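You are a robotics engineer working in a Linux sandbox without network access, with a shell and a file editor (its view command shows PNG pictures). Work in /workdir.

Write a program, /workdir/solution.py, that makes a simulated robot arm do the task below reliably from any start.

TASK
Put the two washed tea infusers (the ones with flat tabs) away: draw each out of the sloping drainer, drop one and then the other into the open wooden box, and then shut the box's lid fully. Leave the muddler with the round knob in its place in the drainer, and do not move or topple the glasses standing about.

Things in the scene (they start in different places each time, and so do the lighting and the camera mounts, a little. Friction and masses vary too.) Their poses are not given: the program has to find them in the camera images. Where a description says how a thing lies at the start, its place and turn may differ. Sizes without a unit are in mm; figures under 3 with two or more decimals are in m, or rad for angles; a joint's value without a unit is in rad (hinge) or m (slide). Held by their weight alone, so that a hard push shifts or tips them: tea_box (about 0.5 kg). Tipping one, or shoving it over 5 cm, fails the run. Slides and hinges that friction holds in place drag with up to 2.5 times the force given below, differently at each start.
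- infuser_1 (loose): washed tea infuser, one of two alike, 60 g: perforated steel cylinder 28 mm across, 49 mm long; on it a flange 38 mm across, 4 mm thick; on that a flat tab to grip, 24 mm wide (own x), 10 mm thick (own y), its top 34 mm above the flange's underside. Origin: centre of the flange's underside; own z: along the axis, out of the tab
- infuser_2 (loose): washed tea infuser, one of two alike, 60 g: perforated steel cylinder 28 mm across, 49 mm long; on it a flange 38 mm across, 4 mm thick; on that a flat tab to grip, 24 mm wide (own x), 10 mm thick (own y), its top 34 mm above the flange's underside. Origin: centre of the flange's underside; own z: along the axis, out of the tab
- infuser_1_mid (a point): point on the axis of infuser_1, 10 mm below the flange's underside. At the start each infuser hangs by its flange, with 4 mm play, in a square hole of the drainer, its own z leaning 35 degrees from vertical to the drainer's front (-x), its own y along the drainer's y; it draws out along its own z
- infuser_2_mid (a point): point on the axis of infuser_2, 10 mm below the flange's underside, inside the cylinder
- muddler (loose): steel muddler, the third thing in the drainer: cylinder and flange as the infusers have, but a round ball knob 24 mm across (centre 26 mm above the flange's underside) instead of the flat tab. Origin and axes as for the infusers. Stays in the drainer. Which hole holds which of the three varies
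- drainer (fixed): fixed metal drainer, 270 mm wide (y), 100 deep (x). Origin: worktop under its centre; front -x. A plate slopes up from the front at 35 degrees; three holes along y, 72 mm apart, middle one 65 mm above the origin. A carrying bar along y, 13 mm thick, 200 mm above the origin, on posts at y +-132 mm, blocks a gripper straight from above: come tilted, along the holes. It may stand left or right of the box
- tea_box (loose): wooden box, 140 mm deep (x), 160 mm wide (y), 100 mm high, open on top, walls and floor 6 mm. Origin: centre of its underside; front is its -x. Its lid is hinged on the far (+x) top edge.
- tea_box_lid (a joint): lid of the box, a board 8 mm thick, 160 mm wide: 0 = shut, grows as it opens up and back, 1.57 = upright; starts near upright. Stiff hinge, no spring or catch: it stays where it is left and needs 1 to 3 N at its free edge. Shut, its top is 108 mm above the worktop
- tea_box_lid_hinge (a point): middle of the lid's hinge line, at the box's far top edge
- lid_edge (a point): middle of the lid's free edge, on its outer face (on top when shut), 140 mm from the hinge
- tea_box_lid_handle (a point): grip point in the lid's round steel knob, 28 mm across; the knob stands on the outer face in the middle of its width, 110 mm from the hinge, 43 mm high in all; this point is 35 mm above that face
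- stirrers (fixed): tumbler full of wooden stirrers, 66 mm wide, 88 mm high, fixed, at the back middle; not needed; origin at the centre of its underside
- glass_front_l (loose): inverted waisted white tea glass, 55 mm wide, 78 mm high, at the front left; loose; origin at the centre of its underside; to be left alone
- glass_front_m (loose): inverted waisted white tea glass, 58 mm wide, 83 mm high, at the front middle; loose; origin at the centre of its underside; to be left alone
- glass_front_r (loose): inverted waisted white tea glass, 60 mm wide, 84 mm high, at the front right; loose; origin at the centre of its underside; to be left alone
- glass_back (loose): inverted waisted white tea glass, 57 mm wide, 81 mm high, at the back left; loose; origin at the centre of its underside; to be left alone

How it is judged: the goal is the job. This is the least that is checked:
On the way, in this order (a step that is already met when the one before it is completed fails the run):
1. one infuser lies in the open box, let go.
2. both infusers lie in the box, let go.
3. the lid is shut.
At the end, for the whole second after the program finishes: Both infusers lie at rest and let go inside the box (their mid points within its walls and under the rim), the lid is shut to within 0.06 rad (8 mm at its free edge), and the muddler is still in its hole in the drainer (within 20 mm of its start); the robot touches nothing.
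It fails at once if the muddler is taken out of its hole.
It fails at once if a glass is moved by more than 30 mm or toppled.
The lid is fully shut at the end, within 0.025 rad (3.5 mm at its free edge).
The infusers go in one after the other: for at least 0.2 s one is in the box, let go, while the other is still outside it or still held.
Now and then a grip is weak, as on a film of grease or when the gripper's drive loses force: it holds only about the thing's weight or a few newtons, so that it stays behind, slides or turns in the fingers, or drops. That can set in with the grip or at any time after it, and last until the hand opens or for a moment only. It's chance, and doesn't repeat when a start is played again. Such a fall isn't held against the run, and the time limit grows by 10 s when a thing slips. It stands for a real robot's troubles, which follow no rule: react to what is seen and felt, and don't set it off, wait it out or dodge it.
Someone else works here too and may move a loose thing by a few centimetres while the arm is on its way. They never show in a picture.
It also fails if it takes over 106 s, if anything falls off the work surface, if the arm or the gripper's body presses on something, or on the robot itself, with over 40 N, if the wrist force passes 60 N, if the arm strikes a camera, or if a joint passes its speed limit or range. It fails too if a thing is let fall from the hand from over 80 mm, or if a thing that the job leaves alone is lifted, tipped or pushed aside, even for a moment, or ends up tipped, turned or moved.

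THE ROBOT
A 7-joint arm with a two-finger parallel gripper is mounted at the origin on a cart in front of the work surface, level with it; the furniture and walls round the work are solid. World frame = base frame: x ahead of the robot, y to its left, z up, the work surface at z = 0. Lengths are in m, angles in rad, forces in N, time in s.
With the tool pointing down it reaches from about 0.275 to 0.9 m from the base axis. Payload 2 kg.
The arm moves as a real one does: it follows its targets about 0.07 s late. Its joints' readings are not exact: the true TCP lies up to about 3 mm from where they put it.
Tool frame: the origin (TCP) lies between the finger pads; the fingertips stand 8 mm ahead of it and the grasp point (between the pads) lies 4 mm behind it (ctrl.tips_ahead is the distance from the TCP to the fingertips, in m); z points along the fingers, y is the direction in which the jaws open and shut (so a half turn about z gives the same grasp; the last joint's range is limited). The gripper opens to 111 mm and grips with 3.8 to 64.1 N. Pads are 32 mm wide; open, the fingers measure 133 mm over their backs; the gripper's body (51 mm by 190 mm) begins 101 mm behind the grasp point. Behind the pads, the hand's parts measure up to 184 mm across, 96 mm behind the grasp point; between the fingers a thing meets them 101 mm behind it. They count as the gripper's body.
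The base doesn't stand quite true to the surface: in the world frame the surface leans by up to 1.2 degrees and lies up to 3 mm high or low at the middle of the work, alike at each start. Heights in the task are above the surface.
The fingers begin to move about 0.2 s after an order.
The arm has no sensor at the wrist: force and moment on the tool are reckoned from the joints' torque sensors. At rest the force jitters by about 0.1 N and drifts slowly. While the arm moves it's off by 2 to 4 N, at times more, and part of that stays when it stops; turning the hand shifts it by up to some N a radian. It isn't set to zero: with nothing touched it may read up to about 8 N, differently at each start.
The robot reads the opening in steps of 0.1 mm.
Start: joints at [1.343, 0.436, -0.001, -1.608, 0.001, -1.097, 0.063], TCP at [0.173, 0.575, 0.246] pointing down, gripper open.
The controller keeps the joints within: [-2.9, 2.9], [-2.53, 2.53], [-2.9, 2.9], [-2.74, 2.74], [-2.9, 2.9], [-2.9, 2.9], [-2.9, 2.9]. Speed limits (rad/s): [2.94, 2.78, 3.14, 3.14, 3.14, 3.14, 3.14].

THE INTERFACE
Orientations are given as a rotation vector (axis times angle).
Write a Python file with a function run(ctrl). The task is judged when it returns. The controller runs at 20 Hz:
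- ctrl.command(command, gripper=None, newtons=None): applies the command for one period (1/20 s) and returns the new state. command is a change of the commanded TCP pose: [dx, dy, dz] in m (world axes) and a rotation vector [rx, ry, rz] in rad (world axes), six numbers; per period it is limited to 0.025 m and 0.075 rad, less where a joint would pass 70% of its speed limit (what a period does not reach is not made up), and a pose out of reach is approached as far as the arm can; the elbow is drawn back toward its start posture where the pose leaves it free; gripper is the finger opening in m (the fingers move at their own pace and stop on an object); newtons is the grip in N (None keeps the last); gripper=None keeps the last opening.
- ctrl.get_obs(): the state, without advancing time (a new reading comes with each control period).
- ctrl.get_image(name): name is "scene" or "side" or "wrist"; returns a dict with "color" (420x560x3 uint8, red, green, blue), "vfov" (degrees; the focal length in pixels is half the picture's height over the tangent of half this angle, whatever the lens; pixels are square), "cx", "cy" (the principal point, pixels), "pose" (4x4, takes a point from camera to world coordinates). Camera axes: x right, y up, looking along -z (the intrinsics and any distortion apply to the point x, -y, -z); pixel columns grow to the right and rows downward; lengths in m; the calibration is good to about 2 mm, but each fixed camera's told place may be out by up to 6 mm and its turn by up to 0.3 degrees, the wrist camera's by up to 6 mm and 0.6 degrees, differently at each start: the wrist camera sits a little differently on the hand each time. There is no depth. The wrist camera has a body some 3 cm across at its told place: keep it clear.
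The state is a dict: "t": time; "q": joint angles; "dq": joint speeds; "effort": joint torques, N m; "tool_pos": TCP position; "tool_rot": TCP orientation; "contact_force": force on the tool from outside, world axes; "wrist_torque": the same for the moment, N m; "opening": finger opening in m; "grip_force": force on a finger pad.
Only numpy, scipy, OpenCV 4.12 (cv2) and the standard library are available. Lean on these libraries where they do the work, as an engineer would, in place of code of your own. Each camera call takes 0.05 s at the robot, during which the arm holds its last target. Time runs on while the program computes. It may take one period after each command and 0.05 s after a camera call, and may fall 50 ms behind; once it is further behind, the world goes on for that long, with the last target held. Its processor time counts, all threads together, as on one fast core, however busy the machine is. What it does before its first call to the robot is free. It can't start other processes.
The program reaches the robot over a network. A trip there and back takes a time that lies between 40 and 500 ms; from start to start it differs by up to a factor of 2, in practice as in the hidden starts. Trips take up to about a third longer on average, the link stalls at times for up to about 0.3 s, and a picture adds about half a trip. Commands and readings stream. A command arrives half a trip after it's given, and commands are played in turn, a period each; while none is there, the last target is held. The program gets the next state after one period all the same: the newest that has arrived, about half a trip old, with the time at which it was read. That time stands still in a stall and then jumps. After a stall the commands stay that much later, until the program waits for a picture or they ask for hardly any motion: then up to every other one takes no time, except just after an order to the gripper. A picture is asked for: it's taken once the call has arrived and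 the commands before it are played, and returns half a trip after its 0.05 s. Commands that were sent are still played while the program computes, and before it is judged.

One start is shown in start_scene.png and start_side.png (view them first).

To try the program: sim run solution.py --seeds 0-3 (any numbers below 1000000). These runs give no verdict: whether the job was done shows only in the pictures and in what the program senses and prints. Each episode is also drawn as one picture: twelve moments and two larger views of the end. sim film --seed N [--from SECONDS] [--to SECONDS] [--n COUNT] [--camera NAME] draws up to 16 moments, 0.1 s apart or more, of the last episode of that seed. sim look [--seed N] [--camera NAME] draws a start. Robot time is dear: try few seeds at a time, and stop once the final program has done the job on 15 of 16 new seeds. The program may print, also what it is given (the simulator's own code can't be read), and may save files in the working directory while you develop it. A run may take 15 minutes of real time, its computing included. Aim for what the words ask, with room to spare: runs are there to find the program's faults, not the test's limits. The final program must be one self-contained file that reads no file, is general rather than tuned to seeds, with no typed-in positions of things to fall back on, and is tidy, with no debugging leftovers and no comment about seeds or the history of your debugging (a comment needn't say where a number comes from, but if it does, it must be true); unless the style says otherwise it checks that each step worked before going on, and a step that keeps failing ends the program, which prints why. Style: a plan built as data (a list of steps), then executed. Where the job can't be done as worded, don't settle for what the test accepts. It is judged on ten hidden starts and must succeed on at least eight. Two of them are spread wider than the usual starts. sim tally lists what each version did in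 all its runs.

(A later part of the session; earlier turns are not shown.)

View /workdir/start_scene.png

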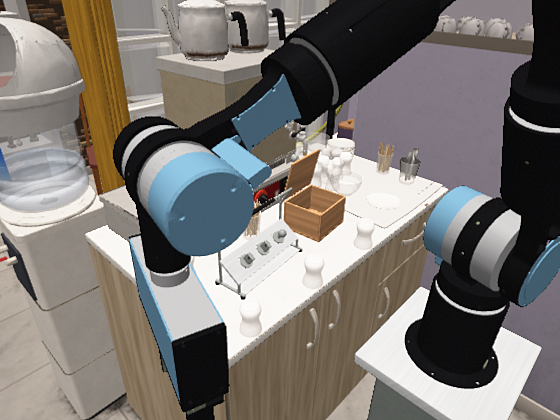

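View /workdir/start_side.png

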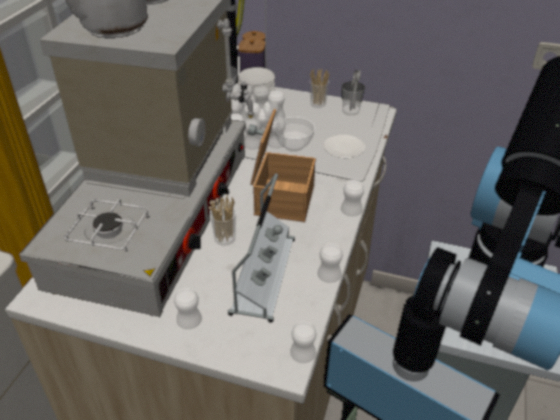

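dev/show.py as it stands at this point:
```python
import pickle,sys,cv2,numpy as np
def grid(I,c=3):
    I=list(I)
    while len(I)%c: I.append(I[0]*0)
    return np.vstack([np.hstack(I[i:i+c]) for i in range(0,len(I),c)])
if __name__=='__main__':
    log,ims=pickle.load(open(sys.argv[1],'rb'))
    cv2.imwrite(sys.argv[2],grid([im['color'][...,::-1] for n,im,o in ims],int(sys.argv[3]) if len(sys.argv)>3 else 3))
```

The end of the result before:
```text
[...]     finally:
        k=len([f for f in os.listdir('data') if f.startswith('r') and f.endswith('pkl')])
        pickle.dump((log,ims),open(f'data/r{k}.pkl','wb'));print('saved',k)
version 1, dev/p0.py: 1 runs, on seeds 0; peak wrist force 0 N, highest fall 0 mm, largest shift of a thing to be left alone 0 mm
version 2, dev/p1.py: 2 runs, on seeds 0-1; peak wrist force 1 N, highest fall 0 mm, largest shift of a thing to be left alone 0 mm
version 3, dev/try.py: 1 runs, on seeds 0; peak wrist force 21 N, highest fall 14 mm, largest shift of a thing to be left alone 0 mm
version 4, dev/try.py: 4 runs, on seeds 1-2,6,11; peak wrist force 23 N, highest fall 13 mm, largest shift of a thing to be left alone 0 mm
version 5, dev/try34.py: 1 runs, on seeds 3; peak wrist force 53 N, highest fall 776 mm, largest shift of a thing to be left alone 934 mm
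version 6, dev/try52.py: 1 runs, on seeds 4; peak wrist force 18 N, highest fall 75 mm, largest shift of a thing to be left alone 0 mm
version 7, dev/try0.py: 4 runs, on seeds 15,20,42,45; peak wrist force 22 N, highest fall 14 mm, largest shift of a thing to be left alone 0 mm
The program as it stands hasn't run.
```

```bash
cd /workdir && (cat solution.py; echo "DROP=0"; cat dev/wrap.py) > dev/try0.py; sim run dev/try0.py --seeds 20,3
```

```text
seed 20: ran (70.93 s, 6.66 s of it while the program computed)
  peaks (forces smoothed over 0.04 s; joint_speed as a share of its limit): {'wrist_N': 26.55, 'joint_speed': 0.63}; upsets: ['tea_box was moved 26 mm at 8.3 s']
  printed:
      0.0 s  calibrate the wrist camera
      0.1 s  survey the worktop
             drainer at [0.506 0.194], box at [ 0.433 -0.083]
      3.9 s  find the first infuser
      9.0 s  grip the first infuser
     11.1 s  draw out the first infuser
     13.1 s  carry the first infuser
     17.9 s  lower the first infuser
     23.3 s  see the first infuser in the box
             steel covers 19 cm2 of the box's floor
     26.2 s  find the second infuser
     30.9 s  grip the second infuser
     33.0 s  draw out the second infuser
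     35.0 s  carry the second infuser
     38.5 s  lower the second infuser
     44.1 s  see the second infuser in the box
             steel covers 37 cm2 of the box's floor
     46.0 s  grip the knob
     51.6 s  swing the lid
     57.7 s  see the lid shut
             lid at 0.127 rad, box at [ 0.379 -0.071]
             failed: the lid is not shut
     60.8 s  grip the knob
     64.8 s  swing the lid
     67.8 s  see the lid shut
             lid at -0.011 rad, box at [ 0.38 -0.07]
     69.4 s  done
    saved 12
seed 3: ran (68.48 s, 5.12 s of it while the program computed)
  peaks (forces smoothed over 0.04 s; joint_speed as a share of its limit): {'wrist_N': 22.11, 'joint_speed': 0.73}; upsets: ['tea_box was moved 25 mm at 8.4 s']
  printed:
      0.0 s  calibrate the wrist camera
      0.1 s  survey the worktop
             drainer at [0.478 0.07 ], box at [ 0.501 -0.191]
      3.7 s  find the first infuser
      9.3 s  grip the first infuser
     11.4 s  draw out the first infuser
     13.4 s  carry the first infuser
     18.3 s  lower the first infuser
     23.7 s  see the first infuser in the box
             steel covers 20 cm2 of the box's floor
     26.4 s  find the second infuser
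     31.5 s  grip the second infuser
             failed: the grip is not sound (10.0 mm, 2 N)
     35.0 s  find the second infuser
     39.1 s  grip the second infuser
     41.2 s  draw out the second infuser
     43.2 s  carry the second infuser
     46.8 s  lower the second infuser
     52.0 s  see the second infuser in the box
             steel covers 37 cm2 of the box's floor
     54.1 s  grip the knob
     59.2 s  swing the lid
     65.2 s  see the lid shut
             lid at -0.000 rad, box at [ 0.487 -0.17 ]
     67.0 s  done
    saved 11
seed 3 drawn, picture: /workdir/pics/film_16_3.png
seed 20 drawn, picture: /workdir/pics/film_16_20.png
2 run
```

```bash
cd /workdir && cat dev/plot.py; python3 dev/plot.py data/r12.pkl 49 59 4; python3 dev/show.py data/r12.pkl pics/s.png 4
```

View /workdir/pics/film_16_20.png

```text
import pickle,sys,numpy as np
np.set_printoptions(precision=3,suppress=True,linewidth=200)
log,ims=pickle.load(open(sys.argv[1],'rb'));a,b,k=map(float,sys.argv[2:5])
for o in [o for o in log if a<=o['t']<=b][::int(k)]: print('%.2f'%o['t'],np.round(o['tool_pos']*1e3,1),np.round(o['contact_force'],1),'%.1f %.1f'%(o['opening']*1e3,o['grip_force']),np.round(o['q'],2))
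49.31 [498.6 -56.4 276.4] [ 8.1 -3.4  1.3] 70.0 0.0 [ 0.05  0.15 -0.14 -1.95  0.12 -0.83 -0.32]
49.50 [498.6 -56.5 276.1] [ 8.2 -3.4  1.3] 70.0 0.0 [ 0.05  0.15 -0.14 -1.95  0.12 -0.83 -0.32]
49.70 [499.9 -56.7 271.5] [ 8.9 -3.   2.4] 70.0 0.0 [ 0.04  0.16 -0.14 -1.96  0.12 -0.81 -0.32]
49.91 [501.9 -56.  259.5] [ 8.2 -2.2  2.3] 70.0 0.0 [ 0.04  0.17 -0.13 -1.97  0.12 -0.79 -0.32]
50.10 [504.5 -55.5 249. ] [ 8.8 -2.3  1.8] 70.0 0.0 [ 0.04  0.19 -0.13 -1.98  0.13 -0.76 -0.33]
50.31 [507.1 -55.  237.2] [ 9.1 -2.1  1.3] 70.0 0.0 [ 0.03  0.21 -0.13 -1.99  0.13 -0.73 -0.33]
50.49 [509.4 -54.5 226.8] [ 8.4 -2.2  2. ] 70.0 0.0 [ 0.03  0.22 -0.12 -2.    0.14 -0.71 -0.34]
50.71 [511.7 -54.1 215.4] [ 8.2 -3.   1.5] 70.0 0.0 [ 0.03  0.24 -0.12 -2.01  0.14 -0.68 -0.34]
50.91 [512.3 -54.  212.5] [ 8.5 -3.7  1.7] 70.0 0.0 [ 0.03  0.25 -0.11 -2.01  0.14 -0.67 -0.34]
51.11 [512.5 -53.8 212.6] [ 8.7 -3.9  1.8] 70.0 0.0 [ 0.02  0.25 -0.11 -2.01  0.14 -0.67 -0.34]
51.31 [512.5 -53.7 212.9] [ 8.8 -3.8  2.1] 36.2 0.0 [ 0.02  0.25 -0.11 -2.01  0.14 -0.67 -0.34]
51.50 [512.5 -53.9 212.9] [ 8.9 -4.   0.9] 26.8 45.0 [ 0.02  0.24 -0.11 -2.01  0.14 -0.67 -0.34]
51.70 [512.5 -53.9 212.9] [ 9.3 -4.   0.3] 26.8 45.0 [ 0.02  0.24 -0.11 -2.01  0.14 -0.67 -0.34]
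51.91 [512.5 -53.9 213. ] [10.1 -3.9  0.8] 26.8 45.0 [ 0.02  0.24 -0.11 -2.01  0.14 -0.67 -0.34]
52.11 [510.4 -54.2 213. ] [11.  -2.5  2.4] 26.8 45.0 [ 0.01  0.23 -0.11 -2.04  0.16 -0.63 -0.36]
52.30 [501.1 -55.7 214.7] [10.7 -3.5  3.6] 26.8 45.0 [-0.01  0.18 -0.1  -2.11  0.22 -0.54 -0.43]
52.50 [491.7 -57.  215.9] [ 9.9 -3.1  2. ] 27.4 10.0 [-0.05  0.14 -0.09 -2.18  0.31 -0.45 -0.54]
52.67 [483.7 -57.9 216.1] [10.  -2.7  3.1] 27.4 10.0 [-0.1   0.1  -0.07 -2.24  0.45 -0.38 -0.7 ]
52.89 [473.7 -61.7 216.8] [ 9.7 -2.1  2.8] 27.4 10.0 [-0.13  0.08 -0.06 -2.27  0.5  -0.36 -0.77]
53.08 [466.5 -61.  215.9] [11.6 -2.   8.8] 27.4 10.0 [-0.11  0.07 -0.07 -2.27  0.49 -0.37 -0.76]
53.31 [459.7 -62.7 216.4] [12.4  3.5 21. ] 27.4 10.0 [-0.11  0.06 -0.08 -2.28  0.47 -0.38 -0.75]
53.49 [452.2 -64.  214.5] [10.8  3.2 21.9] 27.4 10.0 [-0.1   0.06 -0.09 -2.29  0.46 -0.38 -0.74]
53.71 [442.  -65.5 210.2] [ 8.8  2.3 22.1] 27.4 10.0 [-0.1   0.05 -0.1  -2.3   0.45 -0.39 -0.74]
53.91 [433.1 -66.8 205.7] [ 8.9  1.9 22.2] 27.4 10.0 [-0.1   0.05 -0.11 -2.31  0.44 -0.39 -0.74]
54.09 [425.2 -68.  201.1] [ 6.7  0.3 23. ] 27.4 10.0 [-0.1   0.05 -0.11 -2.33  0.44 -0.39 -0.74]
54.29 [416.6 -69.2 195.9] [ 6.2 -2.4 18.2] 27.0 9.1 [-0.1   0.05 -0.12 -2.34  0.44 -0.39 -0.75]
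54.48 [409.5 -70.2 190.1] [ 4.1 -2.4 23.6] 26.5 10.0 [-0.1   0.06 -0.12 -2.35  0.44 -0.39 -0.75]
54.70 [402.7 -71.3 183.2] [ 2.3 -1.8 28.2] 26.6 21.5 [-0.1   0.07 -0.13 -2.36  0.44 -0.38 -0.76]
54.89 [396.4 -72.2 176.2] [ 2.9 -3.  25.9] 26.6 22.4 [-0.1   0.07 -0.13 -2.37  0.45 -0.37 -0.77]
55.10 [389.7 -73.1 167.8] [ 2.9 -3.1 22.9] 26.6 22.3 [-0.1   0.09 -0.13 -2.38  0.45 -0.36 -0.79]
55.31 [383.2 -74.1 158.9] [ 2.4 -3.8 20.8] 26.6 22.4 [-0.11  0.1  -0.13 -2.39  0.46 -0.35 -0.81]
55.50 [378.8 -74.7 150.7] [ 2.3 -4.2 19.1] 26.6 22.6 [-0.12  0.12 -0.12 -2.4   0.47 -0.34 -0.82]
55.71 [375.8 -75.1 144.5] [ 2.4 -4.6 18.9] 26.6 23.3 [-0.12  0.13 -0.12 -2.41  0.48 -0.33 -0.83]
55.91 [376.1 -75.  143.8] [ 2.7 -4.5 19.3] 26.6 23.4 [-0.13  0.13 -0.12 -2.41  0.49 -0.32 -0.84]
56.11 [376.  -75.  139.7] [ 2.9 -5.1 17.8] 26.6 22.8 [-0.14  0.14 -0.1  -2.41  0.51 -0.31 -0.86]
56.31 [375.4 -75.1 136.9] [ 2.7 -4.2 16.4] 26.6 21.8 [-0.15  0.15 -0.1  -2.42  0.52 -0.31 -0.87]
56.50 [375.5 -75.  136.9] [ 2.6 -5.2 16.6] 26.6 21.8 [-0.15  0.15 -0.1  -2.42  0.52 -0.31 -0.87]
56.71 [375.  -74.1 136.4] [ 8.1 -3.1  2.6] 59.9 0.0 [-0.15  0.15 -0.1  -2.42  0.52 -0.31 -0.87]
56.90 [375.4 -74.6 136.4] [ 8.2 -3.2  2.5] 69.8 0.0 [-0.15  0.15 -0.09 -2.42  0.52 -0.31 -0.87]
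57.10 [375.2 -74.9 136.4] [ 8.7 -3.3  2.5] 70.0 0.0 [-0.15  0.15 -0.09 -2.42  0.51 -0.31 -0.86]
57.30 [368.9 -76.3 148.9] [ 8.  -3.9  1. ] 70.0 0.0 [-0.12  0.11 -0.12 -2.41  0.45 -0.35 -0.8 ]
57.51 [360.8 -77.2 178.2] [ 7.9 -2.2  1.4] 70.0 0.0 [-0.08  0.03 -0.16 -2.4   0.34 -0.43 -0.69]
57.71 [354.7 -78.5 200.4] [ 7.8 -2.2  2.5] 70.0 0.0 [-0.07 -0.03 -0.17 -2.38  0.28 -0.5  -0.63]
57.91 [353.3 -79.2 202.6] [ 8.1 -3.4  2.3] 70.0 0.0 [-0.07 -0.04 -0.17 -2.38  0.27 -0.51 -0.62]
58.16 [353.  -79.2 201.6] [ 7.7 -3.7  2.4] 70.0 0.0 [-0.07 -0.04 -0.17 -2.38  0.27 -0.51 -0.62]
58.35 [353.  -79.2 201.9] [ 7.7 -3.6  2.2] 70.0 0.0 [-0.07 -0.04 -0.17 -2.38  0.27 -0.51 -0.62]
58.54 [350.2 -80.1 209.7] [ 7.4 -2.8  0.8] 94.5 0.0 [-0.07 -0.05 -0.16 -2.36  0.21 -0.57 -0.54]
58.76 [355.1 -79.6 241.5] [ 9.1 -2.7  2.9] 110.8 0.0 [-0.06 -0.06 -0.13 -2.26  0.11 -0.74 -0.42]
58.96 [353.2 -79.2 242.5] [ 8.7 -2.4  1.1] 111.0 0.0 [-0.05 -0.06 -0.13 -2.26  0.1  -0.75 -0.41]
```

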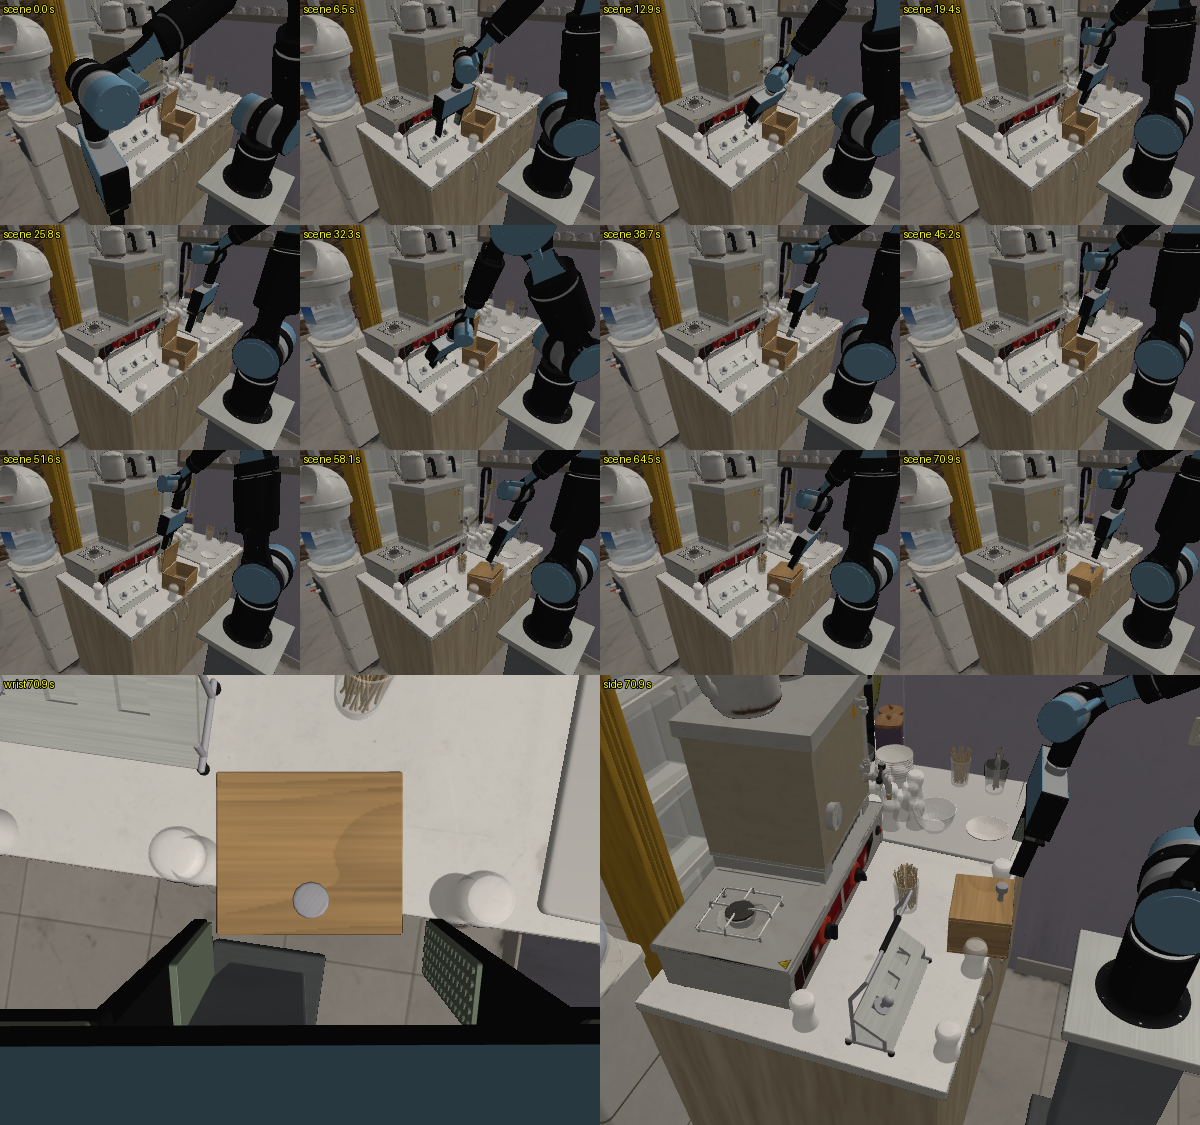

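```bash
cd /workdir && cat > dev/sw.py <<'E'
import pickle,sys,numpy as np,cv2
np.set_printoptions(precision=1,suppress=True,linewidth=200)
for k in sys.argv[1:]:
    log,ims=pickle.load(open(f'data/r{k}.pkl','rb'))
    idx=[i for i,o in enumerate(log) if o['n']==45.0]
    if not idx: continue
    i0=idx[1]
    print('run',k)
    P=np.cumsum([o['cmd'][:3] for o in log[i0:i0+110]],0)*1e3
    f0=np.array(log[i0]['contact_force']);p0=np.array(log[i0]['tool_pos'])
    for j in range(0,100,5):
        o=log[i0+j];R=cv2.Rodrigues(np.array(o['tool_rot']))[0]
        print(j,'%.2f'%o['t'],'cmd',P[j],'act',(o['tool_pos']-p0)*1e3,'F',o['contact_force']-f0,'tilt %.2f'%np.arccos(-R[2,2]),o['n'],'%.1f'%o['grip_force'])
E
python3 dev/sw.py 12 11 10 8 7 2
```

```text
run 12
0 51.70 cmd [ 0.  0. -0.] act [0. 0. 0.] F [0. 0. 0.] tilt 0.23 45.0 45.0
5 51.96 cmd [-5.7 -0.9  0.6] act [-0.1 -0.2 -0. ] F [1.1 0.8 0.7] tilt 0.23 45.0 45.0
10 52.21 cmd [-16.9  -2.7   1.6] act [-6.8 -1.   0.7] F [1.  0.8 3.8] tilt 0.29 45.0 45.0
15 52.46 cmd [-28.2  -4.5   2.3] act [-18.7  -2.9   2.9] F [1.2 1.  1.8] tilt 0.40 10.0 10.0
20 52.67 cmd [-39.7  -6.3   2.8] act [-28.8  -4.    3.2] F [0.7 1.2 2.8] tilt 0.48 10.0 10.0
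25 52.94 cmd [-51.2  -8.1   1.5] act [-40.1  -7.7   4. ] F [1.2 1.6 3.8] tilt 0.50 10.0 10.0
30 53.21 cmd [-62.5  -9.9  -1.4] act [-49.9  -8.1   3.3] F [ 2.3  5.4 14.8] tilt 0.49 10.0 10.0
35 53.43 cmd [-73.4 -11.6  -5.4] act [-57.5  -9.6   2.6] F [ 2.1  7.8 21.7] tilt 0.48 10.0 10.0
40 53.71 cmd [-83.9 -13.2 -10.4] act [-70.5 -11.6  -2.7] F [-0.5  6.2 21.8] tilt 0.46 10.0 10.0
45 53.96 cmd [-93.8 -14.7 -16.6] act [-81.7 -13.2  -8.5] F [-1.3  5.4 21.8] tilt 0.44 10.0 10.0
50 54.17 cmd [-103.1  -16.1  -23.6] act [-90.9 -14.6 -13.8] F [-3.7  3.6 22.9] tilt 0.43 10.0 10.0
55 54.46 cmd [-111.7  -17.4  -31.6] act [-102.4  -16.2  -22.3] F [-5.   1.3 23.3] tilt 0.41 10.0 10.0
60 54.70 cmd [-119.4  -18.6  -40.4] act [-109.9  -17.4  -29.7] F [-7.   2.1 28. ] tilt 0.40 10.0 21.5
65 54.95 cmd [-126.3  -19.6  -49.9] act [-118.1  -18.6  -39.1] F [-6.6  0.5 24.5] tilt 0.38 10.0 22.3
70 55.21 cmd [-132.2  -20.4  -60. ] act [-126.4  -19.8  -49.7] F [-6.9  1.  21.9] tilt 0.36 10.0 22.3
75 55.46 cmd [-136.2  -21.   -68.7] act [-132.8  -20.6  -60.4] F [-6.7 -0.3 19.5] tilt 0.35 10.0 22.6
80 55.71 cmd [-136.6  -21.   -70.6] act [-136.7  -21.2  -68.5] F [-7.  -0.7 18.6] tilt 0.34 10.0 23.3
85 55.96 cmd [-136.6  -21.   -75.6] act [-136.2  -21.1  -69.9] F [-6.5 -0.8 18.9] tilt 0.34 10.0 23.6
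90 56.20 cmd [-136.6  -21.   -76.6] act [-136.8  -21.1  -75.2] F [-6.4 -0.6 17. ] tilt 0.34 None 22.3
95 56.43 cmd [-136.6  -21.   -76.6] act [-137.2  -21.1  -76.1] F [-6.8 -0.8 16.6] tilt 0.34 None 21.9
run 11
0 59.30 cmd [0. 0. 0.] act [0. 0. 0.] F [0. 0. 0.] tilt 0.28 45.0 45.0
5 59.55 cmd [-5.8  0.5  0.3] act [-0.1 -0.1 -0. ] F [0.2 0.7 3.2] tilt 0.29 45.0 45.0
10 59.80 cmd [-17.1   1.5   0.6] act [-6.8  0.5  1.1] F [1.4 0.1 4.6] tilt 0.36 10.0 45.0
15 60.05 cmd [-28.6   2.5   1. ] act [-18.6   1.8   2.1] F [ 2.3 -1.3  3.7] tilt 0.46 10.0 10.0
20 60.27 cmd [-40.3   3.6   0.8] act [-31.1   1.7   2.5] F [ 1.   2.  -1.1] tilt 0.50 10.0 10.0
25 60.54 cmd [-51.8   4.6  -1.6] act [-40.    3.1   1.7] F [ 2.1 -2.7  8.3] tilt 0.49 10.0 10.0
30 60.79 cmd [-62.9   5.7  -5.2] act [-51.2   4.1  -0.1] F [ 0.3 -0.1 14.6] tilt 0.48 10.0 10.0
35 61.03 cmd [-73.7   6.7  -9.9] act [-61.6   5.1  -3.2] F [-2.7  1.3 20.2] tilt 0.46 10.0 10.0
40 61.30 cmd [-83.9   7.6 -15.6] act [-74.    6.3  -8.8] F [-4.8  1.  20.9] tilt 0.44 10.0 10.0
45 61.54 cmd [-93.6   8.6 -22.3] act [-84.9   7.5 -15.3] F [-5.8 -0.6 15.5] tilt 0.43 10.0 10.0
50 61.80 cmd [-102.5    9.4  -29.9] act [-91.5   8.2 -19.3] F [-5.9 -1.  14.5] tilt 0.42 10.0 10.0
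55 62.03 cmd [-110.6   10.2  -38.3] act [-100.9    9.7  -26.8] F [-3.6 -0.1 10.2] tilt 0.40 10.0 10.0
60 62.27 cmd [-117.9   11.   -47.6] act [-109.4   10.8  -35.2] F [-3.1  0.1  8.1] tilt 0.39 10.0 10.0
65 62.54 cmd [-124.2   11.6  -57.5] act [-117.6   11.8  -45.1] F [-3.9  0.2  7.8] tilt 0.37 10.0 10.0
70 62.80 cmd [-129.4   12.2  -67.7] act [-123.5   12.7  -55.6] F [-3.7  0.8  6.3] tilt 0.36 10.0 10.0
75 63.04 cmd [-130.9   12.3  -71.2] act [-128.7   12.4  -65.7] F [-2.1  3.5  4.9] tilt 0.34 10.0 10.0
80 63.30 cmd [-130.9   12.3  -75.2] act [-131.4   12.4  -71.7] F [-2.4  2.6  5.9] tilt 0.33 10.0 10.0
85 63.55 cmd [-130.9   12.3  -80.2] act [-131.    12.1  -74.9] F [-3.4  1.4  5.9] tilt 0.34 10.0 10.0
90 63.80 cmd [-130.9   12.3  -81.2] act [-129.7   11.9  -79. ] F [-6.7  5.4 22.4] tilt 0.34 None 10.0
95 64.03 cmd [-130.9   12.3  -81.2] act [-129.5   11.9  -80.2] F [-6.1  5.4 23.2] tilt 0.34 None 10.0
run 10
0 52.15 cmd [-0.1  0.   0. ] act [0. 0. 0.] F [0. 0. 0.] tilt 0.24 45.0 45.0
5 52.39 cmd [-5.9  0.2  0.5] act [ 0. -0.  0.] F [-0.3  0.4  0.1] tilt 0.24 45.0 45.0
10 52.62 cmd [-17.3   0.6   1.4] act [-1.1 -0.4  0.2] F [1.9 1.1 2.7] tilt 0.27 45.0 45.0
15 52.87 cmd [-28.7   1.    1.9] act [-12.6  -0.    2.3] F [1.8 0.9 3.4] tilt 0.36 45.0 45.0
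20 53.12 cmd [-40.2   1.4   1.2] act [-24.9   0.3   3.5] F [0.4 1.7 1.1] tilt 0.46 45.0 45.0
25 53.38 cmd [-51.5   1.8  -0.6] act [-37.5   0.9   3.4] F [0.4 0.6 0.7] tilt 0.56 10.0 45.0
30 53.65 cmd [-63.1   2.3  -2.5] act [-49.8   3.1   1.4] F [-0.7 -3.1 11.1] tilt 0.67 10.0 10.0
35 53.90 cmd [-74.2   2.7  -6.4] act [-60.7   3.3  -2.1] F [2.2 0.8 0.5] tilt 0.70 10.0 10.0
40 54.13 cmd [-84.8   3.1 -11.7] act [-71.2   2.7  -4.3] F [-1.4  0.   9.7] tilt 0.68 10.0 10.0
45 54.40 cmd [-94.8   3.5 -18.1] act [-81.9   3.3  -9.6] F [-5.3  1.  15.2] tilt 0.66 10.0 10.0
50 54.64 cmd [-104.1    3.8  -25.4] act [-92.3   3.5 -16.1] F [-2.5  2.   9.2] tilt 0.64 10.0 10.0
55 54.90 cmd [-112.6    4.2  -33.5] act [-102.4    3.8  -23.8] F [-2.7  0.7  7.4] tilt 0.62 10.0 10.0
60 55.14 cmd [-120.3    4.5  -42.5] act [-111.4    4.3  -31.9] F [-2.   0.8  6.3] tilt 0.60 10.0 10.0
65 55.34 cmd [-127.     4.8  -52.3] act [-117.6    4.5  -39.1] F [-1.8  1.3  5.3] tilt 0.59 10.0 10.0
70 55.59 cmd [-132.8    5.   -62.6] act [-124.6    4.5  -48.3] F [-1.2  2.1  2.9] tilt 0.57 10.0 10.0
75 55.89 cmd [-136.     5.2  -69.8] act [-129.     4.6  -55.1] F [0.3 0.3 2.6] tilt 0.56 10.0 10.0
80 56.13 cmd [-136.2    5.2  -72.1] act [-134.3    4.8  -65.2] F [-2.   1.2  4.5] tilt 0.54 10.0 10.0
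85 56.40 cmd [-136.2    5.2  -77.1] act [-136.1    4.8  -70. ] F [-0.2  2.4  3.9] tilt 0.54 10.0 10.0
90 56.63 cmd [-136.2    5.2  -82.1] act [-136.4    5.4  -73.3] F [-2.4  0.4  4.5] tilt 0.53 10.0 10.0
95 56.90 cmd [-136.2    5.2  -83.1] act [-134.1    5.9  -77.3] F [-5.1 -1.  21. ] tilt 0.54 None 10.0
run 8
0 48.11 cmd [-0.1 -0.   0. ] act [0. 0. 0.] F [0. 0. 0.] tilt 0.19 45.0 45.0
5 48.34 cmd [-5.8 -0.2  0.9] act [-0. -0. -0.] F [-0.   0.2  0. ] tilt 0.19 45.0 45.0
10 48.57 cmd [-17.2  -0.7   2.4] act [-1.2 -0.5  0. ] F [ 2.4 -0.1  1.3] tilt 0.22 45.0 45.0
15 48.86 cmd [-28.6  -1.1   3.6] act [-16.3  -1.2   2.7] F [ 3.4 -1.1  0.9] tilt 0.33 45.0 45.0
20 49.09 cmd [-40.   -1.6   3.6] act [-26.6  -1.6   4.4] F [ 2.1 -1.1  2.2] tilt 0.42 45.0 45.0
25 49.33 cmd [-51.5  -2.    2.5] act [-37.4  -2.1   5.6] F [2.1 0.2 0.5] tilt 0.52 10.0 45.0
30 49.60 cmd [-62.8  -2.5   0.5] act [-49.6  -1.6   5.4] F [2.8 0.5 1.9] tilt 0.63 10.0 10.0
35 49.82 cmd [-74.4  -2.9  -1.9] act [-58.1  -0.8   4.7] F [ 0.9 -2.9 16.8] tilt 0.72 10.0 10.0
40 50.12 cmd [-85.2  -3.3  -6.6] act [-72.   -1.5   0.7] F [1.7 1.7 6.4] tilt 0.70 10.0 10.0
45 50.36 cmd [-95.6  -3.6 -12.3] act [-80.4  -1.8  -1.9] F [-0.7  0.4 18. ] tilt 0.69 10.0 10.0
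50 50.62 cmd [-105.3   -4.   -19.1] act [-91.4  -2.1  -8.1] F [-3.6  1.1 18. ] tilt 0.67 10.0 10.0
55 50.84 cmd [-114.3   -4.3  -26.7] act [-100.9   -2.5  -14.7] F [-2.8  0.3 14.4] tilt 0.65 10.0 10.0
60 51.11 cmd [-122.5   -4.5  -35.3] act [-112.6   -3.5  -24.5] F [-2.6 -0.3 10.2] tilt 0.62 10.0 10.0
65 51.38 cmd [-129.8   -4.7  -44.6] act [-122.    -4.   -34.1] F [-1.4 -0.1  7.8] tilt 0.60 10.0 10.0
70 51.61 cmd [-136.2   -4.9  -54.6] act [-129.1   -4.3  -42.7] F [-1.1 -0.4  6.5] tilt 0.58 10.0 10.0
75 51.87 cmd [-141.4   -5.1  -64.8] act [-135.9   -4.5  -52.7] F [-0.7 -0.1  5.9] tilt 0.56 10.0 10.0
80 52.12 cmd [-142.9   -5.1  -68.4] act [-141.7   -5.1  -64.7] F [-0.2  0.9  5.1] tilt 0.54 10.0 10.0
85 52.36 cmd [-142.9   -5.1  -72.4] act [-143.    -5.5  -68.6] F [0.6 1.6 4.1] tilt 0.54 10.0 10.0
90 52.62 cmd [-142.9   -5.1  -77.4] act [-143.2   -5.1  -72. ] F [-0.9 -0.4  4.9] tilt 0.54 10.0 10.0
95 52.86 cmd [-142.9   -5.1  -82.4] act [-143.    -5.1  -77.1] F [-0.7  0.2  4.8] tilt 0.54 10.0 10.0
run 2
0 46.85 cmd [-0.1  0.   0. ] act [0. 0. 0.] F [0. 0. 0.] tilt 0.24 45.0 45.0
5 47.10 cmd [-5.9  0.1  0.5] act [-0.1  0.   0. ] F [ 0.5 -0.1  0.3] tilt 0.24 45.0 45.0
10 47.36 cmd [-17.3   0.3   1.4] act [-2.9  0.3  0.1] F [1.9 0.3 2.8] tilt 0.28 45.0 45.0
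15 47.62 cmd [-28.8   0.4   1.9] act [-16.    0.5   2.5] F [2.8 0.3 1.8] tilt 0.38 45.0 45.0
20 47.86 cmd [-40.2   0.6   1.2] act [-26.6   0.5   3.5] F [2.5 0.8 3.7] tilt 0.48 45.0 45.0
25 48.11 cmd [-51.6   0.8  -0.6] act [-37.5   1.    3.5] F [3.3 1.  4.8] tilt 0.58 10.0 10.0
30 48.35 cmd [-62.9   1.   -3.3] act [-47.1   1.5   3. ] F [ 2.2 -2.   8. ] tilt 0.68 10.0 10.0
35 48.61 cmd [-74.1   1.2  -7. ] act [-62.7  -7.6  -0.3] F [-2.2  1.6 14.7] tilt 0.70 10.0 10.0
40 48.84 cmd [-84.8   1.4 -11.9] act [-69.4  -3.   -2.5] F [-0.  -3.1 10.7] tilt 0.68 10.0 10.0
45 49.12 cmd [-94.9   1.6 -18.1] act [-81.7  -2.7  -7.9] F [-1.8 -2.4 13. ] tilt 0.66 10.0 10.0
50 49.37 cmd [-104.2    1.7  -25.4] act [-92.2  -2.4 -13.7] F [-0.9 -2.9  7.9] tilt 0.65 10.0 10.0
55 49.61 cmd [-112.7    1.9  -33.6] act [-101.6   -1.7  -20.8] F [-2.9 -1.4 10.6] tilt 0.63 10.0 10.0
60 49.85 cmd [-120.4    2.1  -42.6] act [-110.1   -0.8  -28.9] F [-2.6 -2.   9.1] tilt 0.61 10.0 10.0
65 50.12 cmd [-127.1    2.2  -52.4] act [-118.6    0.   -38.7] F [-3.2 -1.4  7.5] tilt 0.59 10.0 10.0
70 50.33 cmd [-132.9    2.4  -62.7] act [-124.8    0.6  -47.2] F [-3.3 -0.1  7.2] tilt 0.58 10.0 10.0
75 50.61 cmd [-136.1    2.5  -70. ] act [-131.7    1.3  -59.3] F [-1.9 -1.4  7.6] tilt 0.55 10.0 10.0
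80 50.84 cmd [-136.3    2.5  -70.8] act [-135.7    2.4  -69.3] F [-1.2 -1.5  5.4] tilt 0.54 10.0 10.0
85 51.08 cmd [-136.3    2.5  -75.4] act [-136.1    2.6  -70.4] F [ 0.7 -1.   4.8] tilt 0.54 10.0 10.0
90 51.37 cmd [-136.3    2.5  -77.3] act [-135.6    2.7  -73.7] F [-5.8  2.  20.5] tilt 0.54 10.0 10.0
95 51.60 cmd [-136.3    2.5  -77.3] act [-135.1    2.6  -76. ] F [-5.5  3.4 21.2] tilt 0.54 None 10.0
```

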